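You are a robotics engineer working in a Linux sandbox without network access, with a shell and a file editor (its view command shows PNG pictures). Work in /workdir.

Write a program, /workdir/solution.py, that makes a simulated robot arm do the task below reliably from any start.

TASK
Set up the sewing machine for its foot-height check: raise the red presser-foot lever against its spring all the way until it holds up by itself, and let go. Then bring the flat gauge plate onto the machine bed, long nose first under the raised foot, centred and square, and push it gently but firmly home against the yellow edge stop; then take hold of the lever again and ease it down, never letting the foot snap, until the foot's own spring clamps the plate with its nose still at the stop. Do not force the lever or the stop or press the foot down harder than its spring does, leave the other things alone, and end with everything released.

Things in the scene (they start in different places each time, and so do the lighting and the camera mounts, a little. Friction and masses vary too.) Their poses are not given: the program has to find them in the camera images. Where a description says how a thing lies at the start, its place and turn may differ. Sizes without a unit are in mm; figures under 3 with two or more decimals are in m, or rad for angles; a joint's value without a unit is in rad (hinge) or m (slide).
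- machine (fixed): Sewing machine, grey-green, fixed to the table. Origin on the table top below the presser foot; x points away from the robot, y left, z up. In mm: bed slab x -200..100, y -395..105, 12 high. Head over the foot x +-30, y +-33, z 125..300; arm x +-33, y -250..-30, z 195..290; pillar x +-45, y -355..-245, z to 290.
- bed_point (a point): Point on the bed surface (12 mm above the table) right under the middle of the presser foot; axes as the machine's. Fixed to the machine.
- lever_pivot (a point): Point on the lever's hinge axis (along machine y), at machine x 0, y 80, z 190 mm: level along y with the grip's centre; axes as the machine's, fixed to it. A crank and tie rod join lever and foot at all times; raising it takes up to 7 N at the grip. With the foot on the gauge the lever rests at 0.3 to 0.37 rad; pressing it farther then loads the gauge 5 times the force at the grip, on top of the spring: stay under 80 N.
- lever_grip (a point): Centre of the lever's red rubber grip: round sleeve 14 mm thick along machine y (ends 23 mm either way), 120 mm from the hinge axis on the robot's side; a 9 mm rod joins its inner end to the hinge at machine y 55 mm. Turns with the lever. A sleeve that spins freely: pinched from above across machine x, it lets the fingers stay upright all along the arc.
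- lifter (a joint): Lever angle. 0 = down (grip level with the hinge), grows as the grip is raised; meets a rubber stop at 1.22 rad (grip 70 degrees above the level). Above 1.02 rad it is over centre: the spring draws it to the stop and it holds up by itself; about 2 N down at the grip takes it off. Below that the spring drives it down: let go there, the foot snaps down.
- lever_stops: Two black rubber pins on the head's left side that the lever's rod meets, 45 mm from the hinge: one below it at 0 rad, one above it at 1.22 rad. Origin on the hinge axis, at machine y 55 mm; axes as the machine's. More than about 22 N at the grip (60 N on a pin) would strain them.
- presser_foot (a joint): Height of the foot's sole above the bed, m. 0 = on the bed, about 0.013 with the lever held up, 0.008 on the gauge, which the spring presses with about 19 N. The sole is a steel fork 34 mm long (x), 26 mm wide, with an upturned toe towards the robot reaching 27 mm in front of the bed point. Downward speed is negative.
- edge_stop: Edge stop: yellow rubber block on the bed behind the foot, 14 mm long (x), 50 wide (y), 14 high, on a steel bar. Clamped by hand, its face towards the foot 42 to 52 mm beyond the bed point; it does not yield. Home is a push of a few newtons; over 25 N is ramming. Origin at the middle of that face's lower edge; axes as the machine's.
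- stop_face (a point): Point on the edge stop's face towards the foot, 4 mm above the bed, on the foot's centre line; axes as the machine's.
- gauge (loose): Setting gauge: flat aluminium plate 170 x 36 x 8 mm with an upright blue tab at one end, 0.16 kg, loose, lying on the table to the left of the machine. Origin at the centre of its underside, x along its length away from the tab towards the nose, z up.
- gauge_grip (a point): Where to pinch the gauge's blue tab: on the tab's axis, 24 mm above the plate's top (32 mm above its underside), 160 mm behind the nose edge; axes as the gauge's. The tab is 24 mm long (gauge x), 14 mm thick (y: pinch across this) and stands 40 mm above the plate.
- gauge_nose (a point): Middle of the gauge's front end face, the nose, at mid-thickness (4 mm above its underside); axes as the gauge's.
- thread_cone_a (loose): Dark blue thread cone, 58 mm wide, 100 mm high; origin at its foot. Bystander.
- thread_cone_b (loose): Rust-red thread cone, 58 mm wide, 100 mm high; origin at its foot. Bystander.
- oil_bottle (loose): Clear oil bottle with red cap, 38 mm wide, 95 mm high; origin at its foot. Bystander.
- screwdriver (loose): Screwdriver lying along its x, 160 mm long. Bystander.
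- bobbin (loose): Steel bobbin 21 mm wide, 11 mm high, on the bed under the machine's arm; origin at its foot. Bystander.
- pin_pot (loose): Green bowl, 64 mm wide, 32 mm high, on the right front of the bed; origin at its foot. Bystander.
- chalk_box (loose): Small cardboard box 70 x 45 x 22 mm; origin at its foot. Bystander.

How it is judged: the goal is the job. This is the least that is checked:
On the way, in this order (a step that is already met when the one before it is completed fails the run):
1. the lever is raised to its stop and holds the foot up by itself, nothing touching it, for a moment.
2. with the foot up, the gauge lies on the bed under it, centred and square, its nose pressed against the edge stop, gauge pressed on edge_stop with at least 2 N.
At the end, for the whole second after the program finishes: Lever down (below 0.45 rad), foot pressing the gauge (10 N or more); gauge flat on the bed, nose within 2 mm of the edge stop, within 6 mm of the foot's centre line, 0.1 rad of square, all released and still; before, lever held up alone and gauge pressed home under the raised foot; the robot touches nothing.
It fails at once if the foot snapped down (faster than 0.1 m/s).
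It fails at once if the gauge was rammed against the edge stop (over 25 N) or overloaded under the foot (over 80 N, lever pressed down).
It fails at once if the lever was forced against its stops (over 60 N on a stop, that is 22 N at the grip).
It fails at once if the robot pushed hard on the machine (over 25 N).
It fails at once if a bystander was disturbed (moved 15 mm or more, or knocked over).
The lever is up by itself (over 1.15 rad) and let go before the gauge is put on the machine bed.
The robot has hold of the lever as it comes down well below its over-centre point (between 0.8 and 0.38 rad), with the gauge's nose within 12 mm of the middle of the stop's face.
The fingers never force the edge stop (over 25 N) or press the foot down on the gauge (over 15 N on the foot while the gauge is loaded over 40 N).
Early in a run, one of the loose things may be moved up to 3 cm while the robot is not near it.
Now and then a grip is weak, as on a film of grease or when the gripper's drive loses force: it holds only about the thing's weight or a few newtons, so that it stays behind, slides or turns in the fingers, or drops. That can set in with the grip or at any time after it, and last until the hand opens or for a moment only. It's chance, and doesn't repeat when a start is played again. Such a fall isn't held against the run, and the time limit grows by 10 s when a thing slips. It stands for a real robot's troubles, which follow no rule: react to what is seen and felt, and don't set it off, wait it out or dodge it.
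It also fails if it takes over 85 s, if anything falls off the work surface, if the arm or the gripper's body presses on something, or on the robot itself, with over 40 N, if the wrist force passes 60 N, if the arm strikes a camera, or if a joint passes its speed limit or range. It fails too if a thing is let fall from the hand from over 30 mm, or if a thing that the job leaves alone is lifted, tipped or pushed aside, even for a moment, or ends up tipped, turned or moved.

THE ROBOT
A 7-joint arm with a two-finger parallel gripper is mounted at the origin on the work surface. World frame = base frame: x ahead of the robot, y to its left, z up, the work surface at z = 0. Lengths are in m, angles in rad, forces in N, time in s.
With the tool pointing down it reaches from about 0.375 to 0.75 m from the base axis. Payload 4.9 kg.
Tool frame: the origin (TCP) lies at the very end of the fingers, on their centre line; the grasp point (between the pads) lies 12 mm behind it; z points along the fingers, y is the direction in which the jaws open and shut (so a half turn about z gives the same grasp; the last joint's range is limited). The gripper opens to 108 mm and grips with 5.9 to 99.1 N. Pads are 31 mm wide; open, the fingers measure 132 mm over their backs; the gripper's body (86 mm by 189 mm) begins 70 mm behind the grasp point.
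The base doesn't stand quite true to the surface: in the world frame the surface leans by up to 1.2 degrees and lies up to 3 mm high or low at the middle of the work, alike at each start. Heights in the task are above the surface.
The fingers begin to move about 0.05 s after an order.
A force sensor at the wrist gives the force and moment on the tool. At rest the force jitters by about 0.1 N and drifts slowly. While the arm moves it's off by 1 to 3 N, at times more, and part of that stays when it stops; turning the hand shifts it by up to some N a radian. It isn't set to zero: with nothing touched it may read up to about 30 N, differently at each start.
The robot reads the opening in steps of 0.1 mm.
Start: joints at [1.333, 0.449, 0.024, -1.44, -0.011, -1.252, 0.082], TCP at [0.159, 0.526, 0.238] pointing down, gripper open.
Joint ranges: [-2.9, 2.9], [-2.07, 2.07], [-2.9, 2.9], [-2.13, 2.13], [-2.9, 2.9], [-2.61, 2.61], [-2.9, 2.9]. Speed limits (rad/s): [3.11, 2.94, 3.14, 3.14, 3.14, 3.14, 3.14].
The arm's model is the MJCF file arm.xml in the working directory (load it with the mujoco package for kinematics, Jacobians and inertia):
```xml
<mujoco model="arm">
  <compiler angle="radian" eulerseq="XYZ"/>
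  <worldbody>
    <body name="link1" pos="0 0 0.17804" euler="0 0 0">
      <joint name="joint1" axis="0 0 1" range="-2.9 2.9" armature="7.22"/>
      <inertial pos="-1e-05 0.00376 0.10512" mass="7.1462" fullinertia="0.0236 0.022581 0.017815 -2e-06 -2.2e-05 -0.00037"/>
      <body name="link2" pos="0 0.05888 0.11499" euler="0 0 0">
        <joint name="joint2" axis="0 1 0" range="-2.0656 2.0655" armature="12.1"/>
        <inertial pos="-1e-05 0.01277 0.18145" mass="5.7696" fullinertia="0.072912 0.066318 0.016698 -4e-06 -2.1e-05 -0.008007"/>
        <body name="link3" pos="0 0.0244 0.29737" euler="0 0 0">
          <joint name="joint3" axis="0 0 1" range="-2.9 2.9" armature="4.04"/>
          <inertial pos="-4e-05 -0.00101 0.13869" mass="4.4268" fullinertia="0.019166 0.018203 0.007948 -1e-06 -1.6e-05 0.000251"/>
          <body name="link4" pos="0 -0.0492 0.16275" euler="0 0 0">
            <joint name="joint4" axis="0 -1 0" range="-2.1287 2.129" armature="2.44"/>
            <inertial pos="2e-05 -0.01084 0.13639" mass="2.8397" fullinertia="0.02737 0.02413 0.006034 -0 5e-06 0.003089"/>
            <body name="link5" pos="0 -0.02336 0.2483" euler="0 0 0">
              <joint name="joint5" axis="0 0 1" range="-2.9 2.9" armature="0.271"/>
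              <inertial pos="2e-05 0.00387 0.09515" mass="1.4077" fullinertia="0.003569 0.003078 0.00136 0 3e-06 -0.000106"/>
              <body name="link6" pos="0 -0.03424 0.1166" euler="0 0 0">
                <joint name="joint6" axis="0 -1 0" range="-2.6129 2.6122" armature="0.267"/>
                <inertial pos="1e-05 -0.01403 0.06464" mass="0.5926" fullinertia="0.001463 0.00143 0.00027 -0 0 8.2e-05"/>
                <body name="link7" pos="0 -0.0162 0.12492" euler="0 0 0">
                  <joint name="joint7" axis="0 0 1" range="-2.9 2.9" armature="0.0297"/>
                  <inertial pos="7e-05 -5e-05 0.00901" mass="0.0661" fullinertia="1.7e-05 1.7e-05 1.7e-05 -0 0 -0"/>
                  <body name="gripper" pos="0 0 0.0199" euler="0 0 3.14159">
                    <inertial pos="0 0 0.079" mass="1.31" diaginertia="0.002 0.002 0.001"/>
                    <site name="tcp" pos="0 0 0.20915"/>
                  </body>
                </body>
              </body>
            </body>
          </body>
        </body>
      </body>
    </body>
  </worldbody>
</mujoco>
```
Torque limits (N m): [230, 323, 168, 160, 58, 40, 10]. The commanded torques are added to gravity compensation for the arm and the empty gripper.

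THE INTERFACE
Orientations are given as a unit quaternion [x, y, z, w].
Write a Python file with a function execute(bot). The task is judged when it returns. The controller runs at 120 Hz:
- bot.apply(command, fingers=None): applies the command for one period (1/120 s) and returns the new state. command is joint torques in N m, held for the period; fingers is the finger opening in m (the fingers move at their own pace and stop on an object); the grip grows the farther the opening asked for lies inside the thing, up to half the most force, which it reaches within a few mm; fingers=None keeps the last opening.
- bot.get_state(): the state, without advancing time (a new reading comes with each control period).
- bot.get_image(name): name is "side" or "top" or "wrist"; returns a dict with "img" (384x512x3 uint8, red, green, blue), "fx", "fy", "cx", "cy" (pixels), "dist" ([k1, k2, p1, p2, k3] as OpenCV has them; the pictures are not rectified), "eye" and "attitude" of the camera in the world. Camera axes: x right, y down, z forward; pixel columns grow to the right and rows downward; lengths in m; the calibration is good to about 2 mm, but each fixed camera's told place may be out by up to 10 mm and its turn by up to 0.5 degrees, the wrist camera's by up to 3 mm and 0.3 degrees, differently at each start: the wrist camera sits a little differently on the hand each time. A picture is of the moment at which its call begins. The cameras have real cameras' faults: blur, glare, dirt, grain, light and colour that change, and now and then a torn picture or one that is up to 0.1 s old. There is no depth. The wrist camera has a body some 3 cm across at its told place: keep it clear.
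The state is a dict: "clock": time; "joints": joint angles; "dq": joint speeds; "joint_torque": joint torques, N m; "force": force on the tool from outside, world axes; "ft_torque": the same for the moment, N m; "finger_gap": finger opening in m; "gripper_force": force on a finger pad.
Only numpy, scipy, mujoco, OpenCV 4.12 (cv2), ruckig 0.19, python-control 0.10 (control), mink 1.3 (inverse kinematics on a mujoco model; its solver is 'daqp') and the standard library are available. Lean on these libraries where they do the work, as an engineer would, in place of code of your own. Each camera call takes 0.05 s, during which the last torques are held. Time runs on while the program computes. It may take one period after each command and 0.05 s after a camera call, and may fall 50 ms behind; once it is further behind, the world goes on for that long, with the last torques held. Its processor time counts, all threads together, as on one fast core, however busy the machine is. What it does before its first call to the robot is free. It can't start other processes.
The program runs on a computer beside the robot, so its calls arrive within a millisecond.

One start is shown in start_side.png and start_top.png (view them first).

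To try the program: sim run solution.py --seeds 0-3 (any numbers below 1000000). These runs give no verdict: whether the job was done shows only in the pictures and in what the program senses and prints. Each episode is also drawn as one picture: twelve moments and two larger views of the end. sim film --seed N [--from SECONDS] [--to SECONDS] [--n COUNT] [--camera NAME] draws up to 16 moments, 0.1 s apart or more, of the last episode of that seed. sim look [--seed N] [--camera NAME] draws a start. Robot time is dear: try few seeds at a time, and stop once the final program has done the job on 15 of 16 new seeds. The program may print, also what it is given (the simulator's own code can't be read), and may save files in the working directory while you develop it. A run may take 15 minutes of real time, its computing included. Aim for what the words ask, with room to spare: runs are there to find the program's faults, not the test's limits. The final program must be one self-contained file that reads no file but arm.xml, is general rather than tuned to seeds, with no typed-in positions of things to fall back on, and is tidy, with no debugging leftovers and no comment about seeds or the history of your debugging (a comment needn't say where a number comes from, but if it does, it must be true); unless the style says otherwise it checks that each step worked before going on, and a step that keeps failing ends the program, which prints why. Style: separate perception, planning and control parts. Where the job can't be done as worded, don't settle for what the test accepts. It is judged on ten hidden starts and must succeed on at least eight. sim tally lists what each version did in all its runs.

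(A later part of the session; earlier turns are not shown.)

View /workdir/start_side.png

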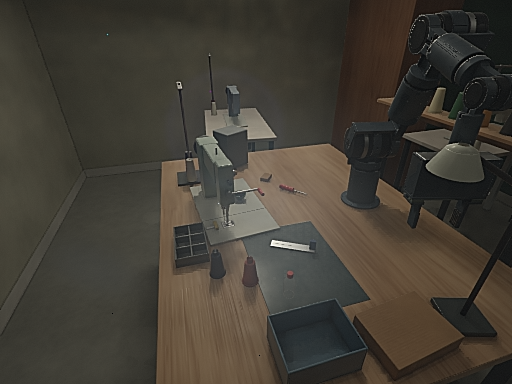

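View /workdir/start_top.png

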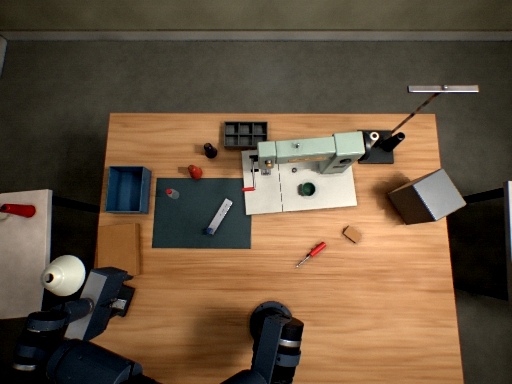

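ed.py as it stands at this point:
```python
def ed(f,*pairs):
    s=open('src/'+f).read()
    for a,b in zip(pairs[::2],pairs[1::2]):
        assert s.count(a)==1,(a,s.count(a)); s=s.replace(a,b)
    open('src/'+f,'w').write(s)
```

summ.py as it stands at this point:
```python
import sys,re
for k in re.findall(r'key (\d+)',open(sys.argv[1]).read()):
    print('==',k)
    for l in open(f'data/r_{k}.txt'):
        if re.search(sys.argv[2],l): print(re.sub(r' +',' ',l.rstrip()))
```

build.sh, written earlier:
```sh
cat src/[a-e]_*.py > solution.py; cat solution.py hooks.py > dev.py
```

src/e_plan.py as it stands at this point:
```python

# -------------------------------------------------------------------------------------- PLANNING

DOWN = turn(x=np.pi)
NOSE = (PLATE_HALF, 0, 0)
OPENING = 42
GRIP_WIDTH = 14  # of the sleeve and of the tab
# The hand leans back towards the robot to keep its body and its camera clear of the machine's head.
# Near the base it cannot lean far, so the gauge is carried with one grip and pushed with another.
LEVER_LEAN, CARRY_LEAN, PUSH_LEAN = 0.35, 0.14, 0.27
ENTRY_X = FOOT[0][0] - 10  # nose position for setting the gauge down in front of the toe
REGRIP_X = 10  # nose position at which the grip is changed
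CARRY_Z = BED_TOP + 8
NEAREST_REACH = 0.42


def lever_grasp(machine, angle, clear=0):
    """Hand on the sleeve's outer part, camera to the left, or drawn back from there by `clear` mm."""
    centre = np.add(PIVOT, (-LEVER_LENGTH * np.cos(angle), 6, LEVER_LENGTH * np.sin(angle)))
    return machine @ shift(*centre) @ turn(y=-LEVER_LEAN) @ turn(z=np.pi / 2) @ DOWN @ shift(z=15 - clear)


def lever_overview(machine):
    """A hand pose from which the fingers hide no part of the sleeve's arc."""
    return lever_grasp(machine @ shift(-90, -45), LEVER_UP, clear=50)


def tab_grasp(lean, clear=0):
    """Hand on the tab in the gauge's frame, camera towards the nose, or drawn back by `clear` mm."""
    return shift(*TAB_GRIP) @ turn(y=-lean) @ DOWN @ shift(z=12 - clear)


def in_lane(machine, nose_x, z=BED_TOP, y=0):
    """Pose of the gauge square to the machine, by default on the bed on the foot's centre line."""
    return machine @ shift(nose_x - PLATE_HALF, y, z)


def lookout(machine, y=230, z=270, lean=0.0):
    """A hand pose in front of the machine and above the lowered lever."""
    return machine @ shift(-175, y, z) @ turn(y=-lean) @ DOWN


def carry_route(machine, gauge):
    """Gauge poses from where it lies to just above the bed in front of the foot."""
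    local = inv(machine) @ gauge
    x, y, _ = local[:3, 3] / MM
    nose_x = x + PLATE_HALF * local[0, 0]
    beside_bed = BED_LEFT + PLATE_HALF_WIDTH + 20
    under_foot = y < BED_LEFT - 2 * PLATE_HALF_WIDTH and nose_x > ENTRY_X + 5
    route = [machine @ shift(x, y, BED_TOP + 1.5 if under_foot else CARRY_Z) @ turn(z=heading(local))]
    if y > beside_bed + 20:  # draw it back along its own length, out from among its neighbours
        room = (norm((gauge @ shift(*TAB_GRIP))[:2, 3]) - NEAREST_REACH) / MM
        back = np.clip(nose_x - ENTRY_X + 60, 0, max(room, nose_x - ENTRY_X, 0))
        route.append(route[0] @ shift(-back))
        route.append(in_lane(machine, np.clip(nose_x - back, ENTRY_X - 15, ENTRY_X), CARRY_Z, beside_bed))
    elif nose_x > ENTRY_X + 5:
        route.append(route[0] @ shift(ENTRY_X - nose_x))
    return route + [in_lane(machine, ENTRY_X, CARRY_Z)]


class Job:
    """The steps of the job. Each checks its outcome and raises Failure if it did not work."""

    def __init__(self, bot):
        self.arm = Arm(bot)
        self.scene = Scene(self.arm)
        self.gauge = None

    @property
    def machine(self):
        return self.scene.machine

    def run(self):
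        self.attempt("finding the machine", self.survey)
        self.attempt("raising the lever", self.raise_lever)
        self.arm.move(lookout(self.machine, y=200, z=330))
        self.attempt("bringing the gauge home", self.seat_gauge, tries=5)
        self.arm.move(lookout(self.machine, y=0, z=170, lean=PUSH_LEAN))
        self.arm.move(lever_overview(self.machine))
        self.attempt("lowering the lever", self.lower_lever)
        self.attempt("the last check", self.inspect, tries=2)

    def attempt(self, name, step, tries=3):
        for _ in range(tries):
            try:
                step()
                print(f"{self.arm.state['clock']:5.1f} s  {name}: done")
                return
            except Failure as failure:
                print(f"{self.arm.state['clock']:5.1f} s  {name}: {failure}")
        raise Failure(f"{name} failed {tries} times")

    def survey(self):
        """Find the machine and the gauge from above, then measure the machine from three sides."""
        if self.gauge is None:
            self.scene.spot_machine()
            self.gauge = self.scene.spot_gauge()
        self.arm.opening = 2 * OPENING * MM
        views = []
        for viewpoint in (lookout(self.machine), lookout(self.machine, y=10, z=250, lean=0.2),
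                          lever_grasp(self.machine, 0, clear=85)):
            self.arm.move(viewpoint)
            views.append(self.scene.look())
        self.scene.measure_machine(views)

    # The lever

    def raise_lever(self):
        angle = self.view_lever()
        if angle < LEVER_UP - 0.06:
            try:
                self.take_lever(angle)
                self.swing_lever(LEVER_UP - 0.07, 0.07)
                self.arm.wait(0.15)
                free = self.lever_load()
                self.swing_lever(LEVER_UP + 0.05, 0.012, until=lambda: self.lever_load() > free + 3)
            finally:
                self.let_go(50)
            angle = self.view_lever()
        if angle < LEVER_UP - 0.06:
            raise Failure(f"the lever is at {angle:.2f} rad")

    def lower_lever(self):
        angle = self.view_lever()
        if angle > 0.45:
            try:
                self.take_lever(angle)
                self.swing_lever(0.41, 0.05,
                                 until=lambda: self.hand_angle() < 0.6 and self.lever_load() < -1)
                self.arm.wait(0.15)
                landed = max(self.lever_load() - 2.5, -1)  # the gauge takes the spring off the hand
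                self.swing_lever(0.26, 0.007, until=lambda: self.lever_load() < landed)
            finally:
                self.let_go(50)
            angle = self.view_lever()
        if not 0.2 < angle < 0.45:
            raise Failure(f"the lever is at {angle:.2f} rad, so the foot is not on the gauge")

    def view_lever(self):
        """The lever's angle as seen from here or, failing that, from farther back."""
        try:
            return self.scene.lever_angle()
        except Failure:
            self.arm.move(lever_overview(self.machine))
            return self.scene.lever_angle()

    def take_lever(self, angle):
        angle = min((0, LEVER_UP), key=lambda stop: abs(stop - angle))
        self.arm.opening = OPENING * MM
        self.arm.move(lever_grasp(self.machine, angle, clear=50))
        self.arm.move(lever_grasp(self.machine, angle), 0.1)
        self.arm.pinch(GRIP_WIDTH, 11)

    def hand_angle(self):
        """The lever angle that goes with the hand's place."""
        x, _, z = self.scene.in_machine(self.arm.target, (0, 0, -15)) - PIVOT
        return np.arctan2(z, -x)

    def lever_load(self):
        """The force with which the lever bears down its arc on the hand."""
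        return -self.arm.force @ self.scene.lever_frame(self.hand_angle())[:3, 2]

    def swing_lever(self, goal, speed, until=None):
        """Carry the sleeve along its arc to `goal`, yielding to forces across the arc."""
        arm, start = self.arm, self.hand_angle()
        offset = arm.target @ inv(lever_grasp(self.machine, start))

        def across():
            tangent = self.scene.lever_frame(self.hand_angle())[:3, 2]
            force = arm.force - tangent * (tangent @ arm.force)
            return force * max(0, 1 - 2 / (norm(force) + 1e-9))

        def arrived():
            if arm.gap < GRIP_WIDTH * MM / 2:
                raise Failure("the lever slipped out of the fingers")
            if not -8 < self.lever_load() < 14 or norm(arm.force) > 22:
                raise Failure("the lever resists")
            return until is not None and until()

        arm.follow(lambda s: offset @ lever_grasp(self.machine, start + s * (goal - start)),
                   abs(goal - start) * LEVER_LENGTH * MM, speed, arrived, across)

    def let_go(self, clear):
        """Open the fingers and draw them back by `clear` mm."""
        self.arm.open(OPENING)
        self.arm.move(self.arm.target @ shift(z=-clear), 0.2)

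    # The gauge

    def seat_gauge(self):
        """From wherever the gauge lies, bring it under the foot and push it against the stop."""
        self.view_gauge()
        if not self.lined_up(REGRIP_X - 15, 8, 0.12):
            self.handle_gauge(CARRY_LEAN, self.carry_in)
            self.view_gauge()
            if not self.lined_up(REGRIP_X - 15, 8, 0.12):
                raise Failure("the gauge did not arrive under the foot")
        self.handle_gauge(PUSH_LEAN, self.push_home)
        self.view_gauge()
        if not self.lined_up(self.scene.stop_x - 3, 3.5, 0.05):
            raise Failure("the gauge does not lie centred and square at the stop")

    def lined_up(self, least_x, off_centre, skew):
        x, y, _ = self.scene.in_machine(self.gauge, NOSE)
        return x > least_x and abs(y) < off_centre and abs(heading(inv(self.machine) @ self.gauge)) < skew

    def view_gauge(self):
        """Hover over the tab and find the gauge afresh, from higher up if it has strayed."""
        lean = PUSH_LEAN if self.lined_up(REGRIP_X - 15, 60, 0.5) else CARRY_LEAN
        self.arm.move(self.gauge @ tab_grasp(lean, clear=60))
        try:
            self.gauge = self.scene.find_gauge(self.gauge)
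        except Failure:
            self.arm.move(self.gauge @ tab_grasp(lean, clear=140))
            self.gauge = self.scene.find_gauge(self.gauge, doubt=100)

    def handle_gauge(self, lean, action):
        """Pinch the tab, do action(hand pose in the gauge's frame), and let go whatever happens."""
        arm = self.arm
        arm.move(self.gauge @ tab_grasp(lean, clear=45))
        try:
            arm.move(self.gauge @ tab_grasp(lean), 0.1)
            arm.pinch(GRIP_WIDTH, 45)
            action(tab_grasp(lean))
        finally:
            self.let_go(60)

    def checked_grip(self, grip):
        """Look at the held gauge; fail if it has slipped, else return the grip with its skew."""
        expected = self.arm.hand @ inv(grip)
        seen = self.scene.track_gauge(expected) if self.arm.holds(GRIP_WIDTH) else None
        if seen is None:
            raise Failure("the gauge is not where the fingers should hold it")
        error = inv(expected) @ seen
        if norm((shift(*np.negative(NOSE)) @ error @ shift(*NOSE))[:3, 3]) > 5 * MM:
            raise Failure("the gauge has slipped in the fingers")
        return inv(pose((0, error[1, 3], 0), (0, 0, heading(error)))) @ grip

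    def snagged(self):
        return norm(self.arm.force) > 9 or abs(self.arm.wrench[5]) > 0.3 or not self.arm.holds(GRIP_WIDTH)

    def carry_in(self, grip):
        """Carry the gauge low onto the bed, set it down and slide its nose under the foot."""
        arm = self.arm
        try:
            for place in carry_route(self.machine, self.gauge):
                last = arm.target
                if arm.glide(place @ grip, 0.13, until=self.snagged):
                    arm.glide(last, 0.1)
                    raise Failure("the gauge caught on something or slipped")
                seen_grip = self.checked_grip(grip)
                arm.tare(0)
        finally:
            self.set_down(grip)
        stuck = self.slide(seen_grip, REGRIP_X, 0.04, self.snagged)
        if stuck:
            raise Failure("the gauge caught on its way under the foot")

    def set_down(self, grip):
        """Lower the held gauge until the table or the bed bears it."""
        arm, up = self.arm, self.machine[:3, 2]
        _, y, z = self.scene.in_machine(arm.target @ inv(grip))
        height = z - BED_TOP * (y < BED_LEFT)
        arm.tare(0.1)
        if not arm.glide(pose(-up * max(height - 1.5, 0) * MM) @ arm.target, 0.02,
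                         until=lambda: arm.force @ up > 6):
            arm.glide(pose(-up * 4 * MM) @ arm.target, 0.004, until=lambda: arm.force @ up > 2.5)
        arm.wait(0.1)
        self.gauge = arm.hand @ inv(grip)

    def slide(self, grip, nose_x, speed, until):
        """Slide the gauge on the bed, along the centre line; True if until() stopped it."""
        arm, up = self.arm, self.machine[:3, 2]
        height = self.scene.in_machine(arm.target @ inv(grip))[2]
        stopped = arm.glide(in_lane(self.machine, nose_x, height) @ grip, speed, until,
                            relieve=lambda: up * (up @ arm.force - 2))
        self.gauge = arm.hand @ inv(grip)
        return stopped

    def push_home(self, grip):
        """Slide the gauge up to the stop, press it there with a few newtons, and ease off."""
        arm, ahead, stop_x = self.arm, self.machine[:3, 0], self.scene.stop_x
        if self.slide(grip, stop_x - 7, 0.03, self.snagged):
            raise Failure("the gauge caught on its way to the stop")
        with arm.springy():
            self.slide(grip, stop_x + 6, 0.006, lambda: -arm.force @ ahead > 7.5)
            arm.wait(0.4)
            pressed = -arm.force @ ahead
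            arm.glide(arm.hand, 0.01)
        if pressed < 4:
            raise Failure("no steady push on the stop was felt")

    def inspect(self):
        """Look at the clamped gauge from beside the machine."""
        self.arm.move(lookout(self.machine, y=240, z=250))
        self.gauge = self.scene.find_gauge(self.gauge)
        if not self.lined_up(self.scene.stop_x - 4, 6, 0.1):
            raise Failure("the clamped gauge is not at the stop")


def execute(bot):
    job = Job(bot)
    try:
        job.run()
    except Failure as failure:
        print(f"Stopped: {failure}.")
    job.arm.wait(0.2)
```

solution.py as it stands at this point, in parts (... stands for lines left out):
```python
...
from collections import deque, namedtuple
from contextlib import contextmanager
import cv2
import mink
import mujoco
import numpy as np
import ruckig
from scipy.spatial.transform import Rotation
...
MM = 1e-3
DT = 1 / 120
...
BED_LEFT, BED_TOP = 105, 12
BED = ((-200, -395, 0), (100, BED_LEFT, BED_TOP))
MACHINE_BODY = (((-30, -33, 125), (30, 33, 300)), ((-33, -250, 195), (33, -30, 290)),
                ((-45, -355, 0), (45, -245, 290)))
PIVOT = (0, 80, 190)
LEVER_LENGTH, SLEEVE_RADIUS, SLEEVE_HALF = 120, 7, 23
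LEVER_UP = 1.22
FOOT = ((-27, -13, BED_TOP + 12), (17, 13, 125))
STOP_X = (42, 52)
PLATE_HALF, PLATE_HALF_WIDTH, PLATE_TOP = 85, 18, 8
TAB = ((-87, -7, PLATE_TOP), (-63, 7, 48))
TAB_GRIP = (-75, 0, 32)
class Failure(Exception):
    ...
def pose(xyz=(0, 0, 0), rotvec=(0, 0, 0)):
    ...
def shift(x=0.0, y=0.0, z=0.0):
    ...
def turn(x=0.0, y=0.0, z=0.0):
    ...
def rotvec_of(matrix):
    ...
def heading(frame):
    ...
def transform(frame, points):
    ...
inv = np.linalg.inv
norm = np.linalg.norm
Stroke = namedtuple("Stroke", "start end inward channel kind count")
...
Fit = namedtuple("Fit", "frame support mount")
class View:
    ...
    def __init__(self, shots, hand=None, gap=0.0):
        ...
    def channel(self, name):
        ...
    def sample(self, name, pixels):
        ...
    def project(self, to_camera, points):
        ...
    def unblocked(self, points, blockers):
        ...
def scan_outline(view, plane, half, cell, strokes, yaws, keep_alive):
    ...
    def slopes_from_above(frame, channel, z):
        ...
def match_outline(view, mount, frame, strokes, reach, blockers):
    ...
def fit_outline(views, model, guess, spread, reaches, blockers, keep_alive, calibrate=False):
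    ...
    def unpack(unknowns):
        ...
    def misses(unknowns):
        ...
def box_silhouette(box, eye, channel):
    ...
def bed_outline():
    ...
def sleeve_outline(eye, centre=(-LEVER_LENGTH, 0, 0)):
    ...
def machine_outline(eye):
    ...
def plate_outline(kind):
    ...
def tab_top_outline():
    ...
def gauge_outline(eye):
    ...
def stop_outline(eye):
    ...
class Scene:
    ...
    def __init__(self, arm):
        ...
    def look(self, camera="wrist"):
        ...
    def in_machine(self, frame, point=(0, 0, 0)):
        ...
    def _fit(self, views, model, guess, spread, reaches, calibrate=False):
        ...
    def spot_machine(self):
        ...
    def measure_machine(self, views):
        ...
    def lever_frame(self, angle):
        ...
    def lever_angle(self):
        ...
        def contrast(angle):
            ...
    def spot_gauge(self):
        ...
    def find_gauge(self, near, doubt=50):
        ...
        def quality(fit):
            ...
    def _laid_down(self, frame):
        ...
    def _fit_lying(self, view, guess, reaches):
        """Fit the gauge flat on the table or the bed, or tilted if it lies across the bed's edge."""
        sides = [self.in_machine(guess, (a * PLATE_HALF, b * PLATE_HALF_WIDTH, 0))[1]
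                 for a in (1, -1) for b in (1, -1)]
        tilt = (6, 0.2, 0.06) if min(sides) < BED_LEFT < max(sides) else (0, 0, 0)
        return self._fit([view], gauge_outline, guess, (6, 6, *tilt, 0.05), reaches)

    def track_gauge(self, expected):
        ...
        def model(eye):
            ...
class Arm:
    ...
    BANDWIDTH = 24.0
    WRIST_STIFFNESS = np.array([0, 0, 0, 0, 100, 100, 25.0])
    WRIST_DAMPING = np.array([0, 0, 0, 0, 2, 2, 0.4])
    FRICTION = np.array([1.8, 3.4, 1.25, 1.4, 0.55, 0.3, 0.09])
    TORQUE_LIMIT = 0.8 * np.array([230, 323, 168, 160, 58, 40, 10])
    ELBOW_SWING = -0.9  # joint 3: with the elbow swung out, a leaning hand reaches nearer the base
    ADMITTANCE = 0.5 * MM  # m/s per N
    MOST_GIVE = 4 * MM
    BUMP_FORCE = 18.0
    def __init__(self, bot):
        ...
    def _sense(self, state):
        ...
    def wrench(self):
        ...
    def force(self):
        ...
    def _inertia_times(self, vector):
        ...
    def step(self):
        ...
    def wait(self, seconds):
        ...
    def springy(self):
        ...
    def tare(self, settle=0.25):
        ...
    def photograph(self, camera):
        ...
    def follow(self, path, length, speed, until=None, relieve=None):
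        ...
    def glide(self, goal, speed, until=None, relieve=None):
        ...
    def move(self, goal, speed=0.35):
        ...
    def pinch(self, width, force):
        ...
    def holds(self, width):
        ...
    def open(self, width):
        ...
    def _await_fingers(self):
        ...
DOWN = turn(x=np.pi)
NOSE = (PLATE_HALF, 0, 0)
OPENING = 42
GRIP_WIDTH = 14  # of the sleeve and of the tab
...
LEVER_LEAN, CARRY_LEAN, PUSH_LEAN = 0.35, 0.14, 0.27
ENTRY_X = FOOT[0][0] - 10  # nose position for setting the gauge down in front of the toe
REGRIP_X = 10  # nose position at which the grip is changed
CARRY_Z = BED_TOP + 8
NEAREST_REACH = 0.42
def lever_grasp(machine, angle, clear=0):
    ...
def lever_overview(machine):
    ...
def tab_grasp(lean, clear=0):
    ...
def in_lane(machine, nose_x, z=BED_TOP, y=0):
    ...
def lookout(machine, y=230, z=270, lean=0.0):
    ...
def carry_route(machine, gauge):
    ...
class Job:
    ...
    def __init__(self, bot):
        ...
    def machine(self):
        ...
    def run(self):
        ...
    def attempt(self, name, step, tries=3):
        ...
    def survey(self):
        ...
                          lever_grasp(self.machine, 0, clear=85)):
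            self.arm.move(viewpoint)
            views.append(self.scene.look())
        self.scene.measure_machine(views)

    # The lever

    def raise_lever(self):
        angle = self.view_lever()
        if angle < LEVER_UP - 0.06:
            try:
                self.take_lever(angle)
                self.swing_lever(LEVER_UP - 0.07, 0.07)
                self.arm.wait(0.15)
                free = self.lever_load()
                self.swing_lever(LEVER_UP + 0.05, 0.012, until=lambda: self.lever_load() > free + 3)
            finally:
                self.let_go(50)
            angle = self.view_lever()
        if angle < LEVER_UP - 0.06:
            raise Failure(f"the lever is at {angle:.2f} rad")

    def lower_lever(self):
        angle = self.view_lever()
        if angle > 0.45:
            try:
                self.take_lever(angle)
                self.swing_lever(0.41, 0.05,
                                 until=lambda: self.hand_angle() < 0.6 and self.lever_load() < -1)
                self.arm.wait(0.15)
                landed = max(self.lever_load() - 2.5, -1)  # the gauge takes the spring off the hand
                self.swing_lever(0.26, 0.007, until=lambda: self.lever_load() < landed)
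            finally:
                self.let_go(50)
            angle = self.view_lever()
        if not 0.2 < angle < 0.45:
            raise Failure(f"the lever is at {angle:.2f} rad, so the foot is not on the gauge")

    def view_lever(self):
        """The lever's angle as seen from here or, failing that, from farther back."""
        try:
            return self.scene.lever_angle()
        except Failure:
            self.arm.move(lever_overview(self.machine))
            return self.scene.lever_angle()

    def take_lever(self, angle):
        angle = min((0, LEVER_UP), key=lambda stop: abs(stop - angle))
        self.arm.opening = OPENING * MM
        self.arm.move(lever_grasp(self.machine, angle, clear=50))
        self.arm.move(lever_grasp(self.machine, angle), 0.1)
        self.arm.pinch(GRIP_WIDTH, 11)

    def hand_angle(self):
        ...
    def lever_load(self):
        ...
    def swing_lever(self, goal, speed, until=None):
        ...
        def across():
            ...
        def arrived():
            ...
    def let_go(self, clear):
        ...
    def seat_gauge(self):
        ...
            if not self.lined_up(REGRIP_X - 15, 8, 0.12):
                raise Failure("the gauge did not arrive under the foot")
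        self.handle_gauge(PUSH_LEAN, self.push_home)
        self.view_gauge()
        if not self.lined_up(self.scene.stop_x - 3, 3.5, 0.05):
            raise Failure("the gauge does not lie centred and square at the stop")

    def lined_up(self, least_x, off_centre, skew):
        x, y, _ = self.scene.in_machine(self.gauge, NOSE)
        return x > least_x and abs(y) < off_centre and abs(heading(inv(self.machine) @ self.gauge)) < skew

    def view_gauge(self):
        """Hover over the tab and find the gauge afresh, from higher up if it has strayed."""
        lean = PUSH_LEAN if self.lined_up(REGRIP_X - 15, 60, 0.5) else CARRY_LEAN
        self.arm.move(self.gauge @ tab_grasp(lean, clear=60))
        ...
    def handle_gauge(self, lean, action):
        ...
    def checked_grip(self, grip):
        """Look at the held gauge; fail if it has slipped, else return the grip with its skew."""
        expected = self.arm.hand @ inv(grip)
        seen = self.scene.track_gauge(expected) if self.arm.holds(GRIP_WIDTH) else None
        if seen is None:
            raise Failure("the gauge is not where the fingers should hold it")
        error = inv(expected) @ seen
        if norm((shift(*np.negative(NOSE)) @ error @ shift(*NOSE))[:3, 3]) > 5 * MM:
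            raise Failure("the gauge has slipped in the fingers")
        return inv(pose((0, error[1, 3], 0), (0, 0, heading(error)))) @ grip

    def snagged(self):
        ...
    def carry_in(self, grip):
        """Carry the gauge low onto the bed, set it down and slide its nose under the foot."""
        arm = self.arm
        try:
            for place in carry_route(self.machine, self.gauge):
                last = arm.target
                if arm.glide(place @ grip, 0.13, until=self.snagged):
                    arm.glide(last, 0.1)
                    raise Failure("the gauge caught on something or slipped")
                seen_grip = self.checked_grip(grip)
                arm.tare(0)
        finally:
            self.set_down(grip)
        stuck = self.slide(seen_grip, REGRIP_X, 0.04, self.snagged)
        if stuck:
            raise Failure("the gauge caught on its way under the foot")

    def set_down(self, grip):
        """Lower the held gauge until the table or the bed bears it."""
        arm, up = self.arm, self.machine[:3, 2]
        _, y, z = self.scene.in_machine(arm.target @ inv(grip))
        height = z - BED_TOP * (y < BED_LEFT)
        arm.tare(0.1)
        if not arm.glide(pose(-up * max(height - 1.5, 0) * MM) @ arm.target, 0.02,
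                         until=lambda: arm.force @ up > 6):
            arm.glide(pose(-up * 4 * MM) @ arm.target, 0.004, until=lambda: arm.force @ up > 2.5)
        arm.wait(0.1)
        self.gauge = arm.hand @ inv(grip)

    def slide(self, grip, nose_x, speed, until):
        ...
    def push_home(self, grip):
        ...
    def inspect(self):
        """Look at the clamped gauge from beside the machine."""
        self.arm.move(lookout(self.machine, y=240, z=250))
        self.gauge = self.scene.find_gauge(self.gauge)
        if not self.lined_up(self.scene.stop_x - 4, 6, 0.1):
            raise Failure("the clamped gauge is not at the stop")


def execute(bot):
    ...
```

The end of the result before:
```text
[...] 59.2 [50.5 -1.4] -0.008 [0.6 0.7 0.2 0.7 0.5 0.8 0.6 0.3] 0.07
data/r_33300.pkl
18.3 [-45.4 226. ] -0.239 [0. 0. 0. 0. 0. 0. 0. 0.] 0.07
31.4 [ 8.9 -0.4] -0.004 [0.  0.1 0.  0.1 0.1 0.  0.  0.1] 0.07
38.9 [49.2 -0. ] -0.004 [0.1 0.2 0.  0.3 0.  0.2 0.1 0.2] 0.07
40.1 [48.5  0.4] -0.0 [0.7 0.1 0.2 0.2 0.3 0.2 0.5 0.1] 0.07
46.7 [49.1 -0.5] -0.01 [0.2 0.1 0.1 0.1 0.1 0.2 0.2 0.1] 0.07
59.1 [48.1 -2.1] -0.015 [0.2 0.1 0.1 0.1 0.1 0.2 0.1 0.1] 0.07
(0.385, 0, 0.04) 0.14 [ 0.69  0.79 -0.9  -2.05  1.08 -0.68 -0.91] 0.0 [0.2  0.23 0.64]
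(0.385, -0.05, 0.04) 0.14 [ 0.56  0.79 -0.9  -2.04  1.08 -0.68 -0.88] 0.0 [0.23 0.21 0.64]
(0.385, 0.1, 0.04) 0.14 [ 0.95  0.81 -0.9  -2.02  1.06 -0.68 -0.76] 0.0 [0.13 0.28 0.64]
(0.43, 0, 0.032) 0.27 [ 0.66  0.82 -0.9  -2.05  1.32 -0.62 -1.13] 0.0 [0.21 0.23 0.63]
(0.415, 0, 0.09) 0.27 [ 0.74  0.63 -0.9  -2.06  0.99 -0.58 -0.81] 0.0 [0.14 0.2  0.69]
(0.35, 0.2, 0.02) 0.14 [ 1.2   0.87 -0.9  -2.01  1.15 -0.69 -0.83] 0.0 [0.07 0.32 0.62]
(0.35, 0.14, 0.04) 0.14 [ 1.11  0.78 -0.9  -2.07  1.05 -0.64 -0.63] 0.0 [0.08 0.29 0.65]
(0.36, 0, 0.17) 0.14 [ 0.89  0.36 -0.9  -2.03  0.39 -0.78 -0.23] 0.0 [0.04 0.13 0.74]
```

```bash
cd /workdir; python - <<'E'
from ed import ed
ed('e_plan.py','self.handle_gauge(CARRY_LEAN, self.carry_in)','''nose_x = self.scene.in_machine(self.gauge, NOSE)[0]
            self.handle_gauge(carry_lean(nose_x), self.carry_in)''','def in_lane(','''def carry_lean(nose_x):
    """The farther forward the gauge lies, the more the carrying hand leans away from the head."""
    return np.interp(nose_x, (REGRIP_X, STOP_X[0]), (CARRY_LEAN, (CARRY_LEAN + PUSH_LEAN) / 2))


def in_lane(''')
E
sh build.sh
inj(){ cat dev.py > $1; cat >> $1 <<E
_sn=Job.snagged
def sn(s):
    if not A and s.scene.in_machine(s.arm.hand)[1]<$2: A.append(1); s.arm.opening=$3
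    return _sn(s)
Job.snagged=sn
E
}
inj injA.py 142 0.01395; inj injB.py 124 0.03
(sim run injA.py --seeds 11; sim run injB.py --seeds 12) | tee o.txt; python summ.py o.txt 'gauge_o|model|push|set_d|EXC' | cut -c1-190
```

```text
seed 11: ran (63.9 s)
  peaks (forces smoothed over 0.04 s; joint_speed as a share of its limit): {'wrist_N': 8.7, 'joint_speed': 0.57}
  printed:
      7.1 s  finding the machine: done
     14.8 s  raising the lever: done
     22.0 s  bringing the gauge home: the grip is weak (3 N)
     31.2 s  bringing the gauge home: the gauge caught on something or slipped
     49.8 s  bringing the gauge home: done
     60.0 s  lowering the lever: done
     62.4 s  the last check: done
    key 50423 q4 -2.0 track 2.3
seed 11 drawn, picture: /workdir/pics/film_16_11.png
1 run
seed 12: ran (60.52 s)
  peaks (forces smoothed over 0.04 s; joint_speed as a share of its limit): {'wrist_N': 10.12, 'joint_speed': 0.56}
  printed:
      7.0 s  finding the machine: done
     14.7 s  raising the lever: done
     28.4 s  bringing the gauge home: the gauge caught on something or slipped
     46.3 s  bringing the gauge home: done
     56.6 s  lowering the lever: done
     59.0 s  the last check: done
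    key 27743 q4 -1.991 track 2.3
seed 12 drawn, picture: /workdir/pics/film_17_12.png
1 run
== 50423
18.35 fit gauge_outline [-176.2 268. 0. 0. -0. 421.6] d [ 1.5 0.1 0. 0. -0. 0.4] {'grey': 0.3, 'line': 0.0, 'blue': 0.0}
18.42 fit gauge_outline [-176.3 273.1 -0. 0. 0. 421.5] d [3.5 4.8 0. 0. 0. 0.3] {'grey': 0.4, 'line': 0.8, 'blue': 0.28}
18.47 fit gauge_outline [-175.4 296.4 0. -0. -0. 386.2] d [ 1.2 0.1 0. -0. -0. -10.1] {'grey': 0.93, 'line': 1.0, 'blue': 0.55}
18.53 fit gauge_outline [-175.4 296.4 0. -0. 0. 386.3] d [ 1.2 0.1 0. -0. 0. -10. ] {'grey': 0.91, 'line': 1.0, 'blue': 0.55}
22.84 fit gauge_outline [-176.1 296.6 0. 0. 0. 387. ] d [-0.6 0.4 0. 0. -0. 0.9] {'grey': 1.0, 'line': 1.0, 'blue': 0.75}
22.91 fit gauge_outline [-176.1 296.6 0. 0. -0. 387. ] d [-0.6 0.4 0. 0. -0. 0.8] {'grey': 1.0, 'line': 1.0, 'blue': 0.65}
22.96 fit gauge_outline [-176.1 296.6 0. 0. 0. 387. ] d [-0.6 0.4 0. 0. -0. 0.9] {'grey': 1.0, 'line': 1.0, 'blue': 0.75}
23.02 fit gauge_outline [-176.1 296.6 0. 0. -0. 387. ] d [-0.6 0.4 0. 0. -0. 0.8] {'grey': 1.0, 'line': 1.0, 'blue': 0.65}
26.23 fit model [-245.8 268.8 51.9 2.4 -11.2 388.4] d [ 0. 0.5 -0. -0. -11.5 1.3] {'grey': 1.0, 'line': 1.0}
26.67 fit model [-245.8 268.8 52.1 2.3 -8.6 388.5] d [ 0. 0.4 -0. -0. -8.8 1.4] {'grey': 1.0, 'line': 1.0}
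28.37 fit model [-212. 143.6 52. -0. -9.4 2.1] d [ 0. 0.6 -0. 0. -9.5 2. ] {'grey': 1.0, 'line': 1.0}
29.18-30.24 set_down None nose [-51.9 143. 4.8] ang -0.616 F [-0.3 0.1 0.6] max 7.9 grip [14.1 2.1 14. ]
32.08 fit gauge_outline [-137.2 143.4 0. 0. -0. 2.7] d [-0.3 0.4 0. -0. -0. 2.8] {'grey': 1.0, 'line': 1.0, 'blue': 0.75}
32.14 fit gauge_outline [-137.2 143.4 0. -0. -0. 2.7] d [-0.3 0.4 0. -0. -0. 2.8] {'grey': 1.0, 'line': 1.0, 'blue': 0.75}
32.19 fit gauge_outline [-137.2 143.4 0. 0. -0. 2.7] d [-0.3 0.4 0. -0. -0. 2.8] {'grey': 1.0, 'line': 1.0, 'blue': 0.75}
32.26 fit gauge_outline [-137.2 143.4 0. -0. -0. 2.7] d [-0.3 0.4 0. -0. -0. 2.8] {'grey': 1.0, 'line': 1.0, 'blue': 0.75}
35.50 fit model [-212.3 143.8 51.9 0.2 -7.6 4.7] d [ 0. 0.5 -0. -0. -7.8 2.1] {'grey': 1.0, 'line': 1.0}
37.31 fit model [-197. 0.6 51.9 -0.3 -6.7 -0.4] d [ 0. 0.5 -0. 0. -6.9 -1.8] {'grey': 0.96, 'line': 1.0}
37.31-38.62 set_down None nose [-36.9 -0.1 11.6] ang -0.629 F [-0.2 0.1 0.8] max 6.3 grip [13.8 49.5 11.9]
42.30 fit gauge_outline [-75.4 0.3 12. -0. -0. -9.1] d [-0.4 0.2 0. 0. 0. -9.2] {'grey': 0.76, 'line': 1.0, 'blue': 0.72}
42.37 fit gauge_outline [-75.4 0.3 12. 0. -0. -9.2] d [-0.4 0.2 0. 0. 0. -9.3] {'grey': 0.76, 'line': 1.0, 'blue': 0.72}
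42.42 fit gauge_outline [-75.2 0.2 12. 0. -0. -13.2] d [-0.2 2.1 0. 0. -0. 11.7] {'grey': 0.64, 'line': 1.0, 'blue': 0.64}
42.48 fit gauge_outline [-75.2 0.2 12. 0. 0. -10.5] d [-0.2 2.1 -0. 0. 0. 14.3] {'grey': 0.76, 'line': 1.0, 'blue': 0.64}
44.82-47.83 push_home None nose [42.6 0.2 11.4] ang -0.881 F [-2.5 -0.1 2.6] max 9.7 grip [13.8 49.5 11.9]
49.63 fit gauge_outline [-41.2 0.4 12. 0. 0. -3.5] d [ 1.2 0.2 0. 0. 0. -3.7] {'grey': 0.74, 'line': 1.0, 'blue': 0.6}
49.70 fit gauge_outline [-41.2 0.4 12. -0. 0. -3. ] d [ 1.1 0.2 0. 0. 0. -3.2] {'grey': 0.71, 'line': 1.0, 'blue': 0.6}
49.75 fit gauge_outline [-41.2 0.4 12. 0. -0. -5.8] d [ 1.2 2.2 -0. 0. -0. 19.1] {'grey': 0.76, 'line': 1.0, 'blue': 0.56}
49.82 fit gauge_outline [-41.2 0.4 12. -0. 0. -3.7] d [ 1.2 2.2 -0. -0. 0. 21.1] {'grey': 0.68, 'line': 1.0, 'blue': 0.6}
62.22 fit gauge_outline [-40.9 -0.8 12. -0. -0. -7.3] d [ 0.3 -1.1 0. 0. 0. -1.6] {'grey': 0.79, 'line': 1.0, 'blue': 1.0}
62.28 fit gauge_outline [-40. -0.8 12. -0. -0. -6. ] d [ 1.2 -1.1 0. 0. 0. -0.3] {'grey': 0.62, 'line': 1.0, 'blue': 1.0}
62.33 fit gauge_outline [-40. -0.8 12. -0. -0. -5.6] d [-0.8 -1.1 0. 0. 0. 0.1] {'grey': 0.62, 'line': 1.0, 'blue': 1.0}
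62.40 fit gauge_outline [-40. -0.8 12. -0. -0. -5.4] d [-0.8 -1.1 -0. 0. 0. 0.4] {'grey': 0.6, 'line': 1.0, 'blue': 1.0}
== 27743
18.19 fit gauge_outline [-108.1 188.4 0. -0. -0. 412. ] d [ 1.4 -2.3 0. -0. -0. -10.5] {'blue': 0.55, 'line': 0.0, 'grey': 0.39}
18.26 fit gauge_outline [-110.5 194.3 0. -0. -0. 491.7] d [ 1.7 4. 0. -0. -0. 69.2] {'blue': 0.35, 'line': 0.15, 'grey': 0.46}
18.31 fit gauge_outline [-123.4 193.2 0. -0. -0. 419. ] d [-0.6 0.3 0. -0. 0. -3.5] {'blue': 0.88, 'line': 1.0, 'grey': 1.0}
18.38 fit gauge_outline [-123.4 193.2 0. -0. -0. 419.1] d [-0.6 0.3 0. -0. 0. -3.5] {'blue': 0.88, 'line': 1.0, 'grey': 1.0}
21.66 fit model [-191.9 162.6 51.9 2.1 -9.1 419. ] d [-0. -0.1 0. -0. -9.3 -0.1] {'line': 1.0, 'grey': 1.0}
22.75 fit model [-238.7 141.6 52. 1. -6.1 419.4] d [-0. -0.1 0. -0. -6.4 0.2] {'line': 1.0, 'grey': 1.0}
24.16 fit model [-212. 142.8 52.1 0.1 -7.8 0.5] d [-0. -0.1 0. 0. -7.6 2. ] {'line': 1.0, 'grey': 1.0}
25.08-27.57 set_down None nose [-52. 142.9 -2.4] ang -0.638 F [-0. 0.5 0.1] max 2.2 grip [30. 0. 30.]
29.27 fit gauge_outline [-133.9 144.6 0. -0. -0. -21.1] d [ 3. 1.7 0. -0. 0. -20.9] {'blue': 0.3, 'line': 0.0, 'grey': 0.52}
29.34 fit gauge_outline [-134.2 145.4 0. -0. -0. 2.9] d [ 2.7 2.5 0. -0. 0. 3.1] {'blue': 0.3, 'line': 0.2, 'grey': 0.35}
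29.39 fit gauge_outline [-135.5 129.6 2.2 -11.6 8.2 -82.1] d [ 0.4 0.8 2.2 -11.9 7.8 -6.9] {'blue': 0.5, 'line': 1.0, 'grey': 1.0}
29.46 fit gauge_outline [-135.5 129.6 2.2 -11.7 8.2 -82.1] d [ 0.4 0.8 2.2 -12. 7.8 -6.9] {'blue': 0.5, 'line': 1.0, 'grey': 1.0}
32.67 fit model [-210.5 136.2 51.9 0.1 -6.2 -80.7] d [ 0. 0.1 -0. -0. -7.2 1.1] {'line': 1.0, 'grey': 1.0}
34.42 fit model [-197. -0. 51.9 -0.2 -2. -0.6] d [ 0. -0.2 -0. 0. -2.2 -2.1] {'line': 1.0, 'grey': 1.0}
34.42-35.00 set_down None nose [-36.9 0.1 14.6] ang -0.619 F [ 0.2 -0.2 1.9] max 19.1 grip [13.8 49.4 11.9]
38.67 fit gauge_outline [-76.4 0.6 12. -0. 0. 0. ] d [-1.4 0.5 0. -0. -0. -0.1] {'blue': 0.6, 'line': 1.0, 'grey': 0.89}
38.74 fit gauge_outline [-76.3 0.6 12. -0. -0. -0.2] d [-1.4 0.5 0. -0. -0. -0.3] {'blue': 0.6, 'line': 1.0, 'grey': 0.91}
38.79 fit gauge_outline [-76.3 0.6 12. -0. -0. -0.2] d [ 0.6 0.5 0. -0. -0. -0.3] {'blue': 0.6, 'line': 1.0, 'grey': 0.89}
38.86 fit gauge_outline [-76.2 0.5 12. -0. 0. -0.2] d [ 0.7 0.4 0. 0. 0. -0.4] {'blue': 0.6, 'line': 1.0, 'grey': 0.93}
41.21-44.30 push_home None nose [44.6 0.2 11.5] ang -0.889 F [-3. 0. 4.5] max 11.7 grip [13.8 49.5 11.9]
46.11 fit gauge_outline [-39.7 0. 12. -0. -0. 10.7] d [ 0.7 -0.1 0. -0. -0. 10.1] {'blue': 0.76, 'line': 1.0, 'grey': 0.91}
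46.17 fit gauge_outline [-39.9 0. 12. -0. -0. 9.6] d [ 0.5 -0.1 0. -0. -0. 9. ] {'blue': 0.84, 'line': 1.0, 'grey': 0.88}
46.23 fit gauge_outline [-39.6 0. 12. -0. -0. 10.5] d [-1.2 -0.1 -0. -0. -0. 9.9] {'blue': 0.84, 'line': 1.0, 'grey': 0.88}
46.29 fit gauge_outline [-39.9 0. 12. -0. -0. 10. ] d [-1.5 -0.1 0. -0. -0. 9.4] {'blue': 0.84, 'line': 1.0, 'grey': 0.88}
58.83 fit gauge_outline [-39.7 -1.2 12. -0. -0. -2.6] d [ 0.3 -1.2 0. -0. -0. -12.2] {'blue': 0.65, 'line': 1.0, 'grey': 0.94}
58.90 fit gauge_outline [-39.7 -1.2 12. -0. -0. -2.7] d [ 0.3 -1.2 0. -0. -0. -12.2] {'blue': 0.65, 'line': 1.0, 'grey': 0.94}
58.95 fit gauge_outline [-39.7 -1.1 12. -0. -0. -3.4] d [ 0.3 -1.2 0. -0. -0. 12.1] {'blue': 0.65, 'line': 1.0, 'grey': 0.94}
59.02 fit gauge_outline [-39.7 -1.1 12. -0. 0. -3.2] d [ 0.3 -1.2 0. -0. 0. 12.3] {'blue': 0.65, 'line': 1.0, 'grey': 0.94}
```

```bash
cd /workdir; python - <<'E'
from ed import ed
ed('e_plan.py','max(height - 1.5, 0)','max(height - 3, 0)','-up * 4 * MM','-up * 5.5 * MM',
'''        stuck = self.slide(seen_grip, REGRIP_X, 0.04, self.snagged)
        if stuck:
''','''        if self.slide(seen_grip, REGRIP_X, 0.04, self.snagged):
''','''        if norm((shift(*np.negative(NOSE)) @ error @ shift(*NOSE))[:3, 3]) > 5 * MM:''','''        if norm(self.scene.in_machine(seen, NOSE) - self.scene.in_machine(expected, NOSE)) > 5:''',
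'''        if not self.lined_up(self.scene.stop_x - 4, 6, 0.1):''','''        x, y, _ = self.scene.in_machine(self.gauge, NOSE)
        print(f"By camera, the nose is {self.scene.stop_x - x:.1f} mm from the stop and {y:.1f} mm off "
              f"centre, and the gauge is {heading(inv(self.machine) @ self.gauge):.3f} rad off square.")
        if not self.lined_up(self.scene.stop_x - 4, 6, 0.1):''',
'''    def raise_lever(self):
''','''    def raise_lever(self):
        """Raise the lever until its stop is felt, let go, and see that it stays up."""
''','''    def lower_lever(self):
''','''    def lower_lever(self):
        """Ease the lever down until the gauge bears the foot, let go, and see where it rests."""
''','''    def take_lever(self, angle):
''','''    def take_lever(self, angle):
        """Pinch the sleeve, which rests at the stop nearer to `angle`."""
''','''    def lined_up(self, least_x, off_centre, skew):
''','''    def lined_up(self, least_x, off_centre, skew):
        """Whether the nose is beyond `least_x`, and centred and square within the given bounds."""
''')
ed('c_scene.py','min(sides) < BED_LEFT <','min(sides) + 3 < BED_LEFT <')
E
sh build.sh; python -m pyflakes solution.py 2>&1|head; awk 'length>110' solution.py; wc -l solution.py; sim run solution.py --seeds 100-105
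```

```text
938 solution.py
seed 100: ran (54.37 s)
  peaks (forces smoothed over 0.04 s; joint_speed as a share of its limit): {'wrist_N': 9.74, 'joint_speed': 0.58}
  printed:
      7.2 s  finding the machine: done
     15.0 s  raising the lever: done
     40.3 s  bringing the gauge home: done
     50.4 s  lowering the lever: done
    By camera, the nose is 1.0 mm from the stop and -1.3 mm off centre, and the gauge is -0.003 rad off square.
     52.9 s  the last check: done
seed 101: ran (53.18 s)
  peaks (forces smoothed over 0.04 s; joint_speed as a share of its limit): {'wrist_N': 8.76, 'joint_speed': 0.6}
  printed:
      7.2 s  finding the machine: done
     14.9 s  raising the lever: done
     39.1 s  bringing the gauge home: done
     49.2 s  lowering the lever: done
    By camera, the nose is 1.9 mm from the stop and -2.2 mm off centre, and the gauge is -0.013 rad off square.
     51.7 s  the last check: done
seed 102: ran (67.9 s)
  peaks (forces smoothed over 0.04 s; joint_speed as a share of its limit): {'wrist_N': 8.8, 'joint_speed': 0.58}
  printed:
      7.0 s  finding the machine: done
     14.8 s  raising the lever: done
     28.8 s  bringing the gauge home: the gauge has slipped in the fingers
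     36.0 s  bringing the gauge home: the gauge has slipped in the fingers
     53.9 s  bringing the gauge home: done
     64.0 s  lowering the lever: done
    By camera, the nose is 0.4 mm from the stop and -1.1 mm off centre, and the gauge is -0.004 rad off square.
     66.4 s  the last check: done
seed 103: ran (52.65 s)
  peaks (forces smoothed over 0.04 s; joint_speed as a share of its limit): {'wrist_N': 8.88, 'joint_speed': 0.61}
  printed:
      7.0 s  finding the machine: done
     14.8 s  raising the lever: done
     38.6 s  bringing the gauge home: done
     48.7 s  lowering the lever: done
    By camera, the nose is 1.5 mm from the stop and -0.8 mm off centre, and the gauge is -0.005 rad off square.
     51.1 s  the last check: done
seed 104: ran (57.36 s)
  peaks (forces smoothed over 0.04 s; joint_speed as a share of its limit): {'wrist_N': 8.21, 'joint_speed': 0.58}
  printed:
      7.2 s  finding the machine: done
     14.9 s  raising the lever: done
     34.7 s  bringing the gauge home: the grip is weak (13 N)
     43.2 s  bringing the gauge home: done
     53.4 s  lowering the lever: done
    By camera, the nose is 0.7 mm from the stop and -1.2 mm off centre, and the gauge is -0.001 rad off square.
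     55.9 s  the last check: done
seed 105: ran (53.53 s)
  peaks (forces smoothed over 0.04 s; joint_speed as a share of its limit): {'wrist_N': 9.38, 'joint_speed': 0.58}
  printed:
      7.0 s  finding the machine: done
     14.7 s  raising the lever: done
     39.4 s  bringing the gauge home: done
     49.6 s  lowering the lever: done
    By camera, the nose is 0.3 mm from the stop and -0.7 mm off centre, and the gauge is -0.002 rad off square.
     52.0 s  the last check: done
seed 100 drawn, picture: /workdir/pics/film_23_100.png
seed 101 drawn, picture: /workdir/pics/film_23_101.png
seed 102 drawn, picture: /workdir/pics/film_23_102.png
seed 103 drawn, picture: /workdir/pics/film_23_103.png
seed 104 drawn, picture: /workdir/pics/film_23_104.png
seed 105 drawn, picture: /workdir/pics/film_23_105.png
6 run
```

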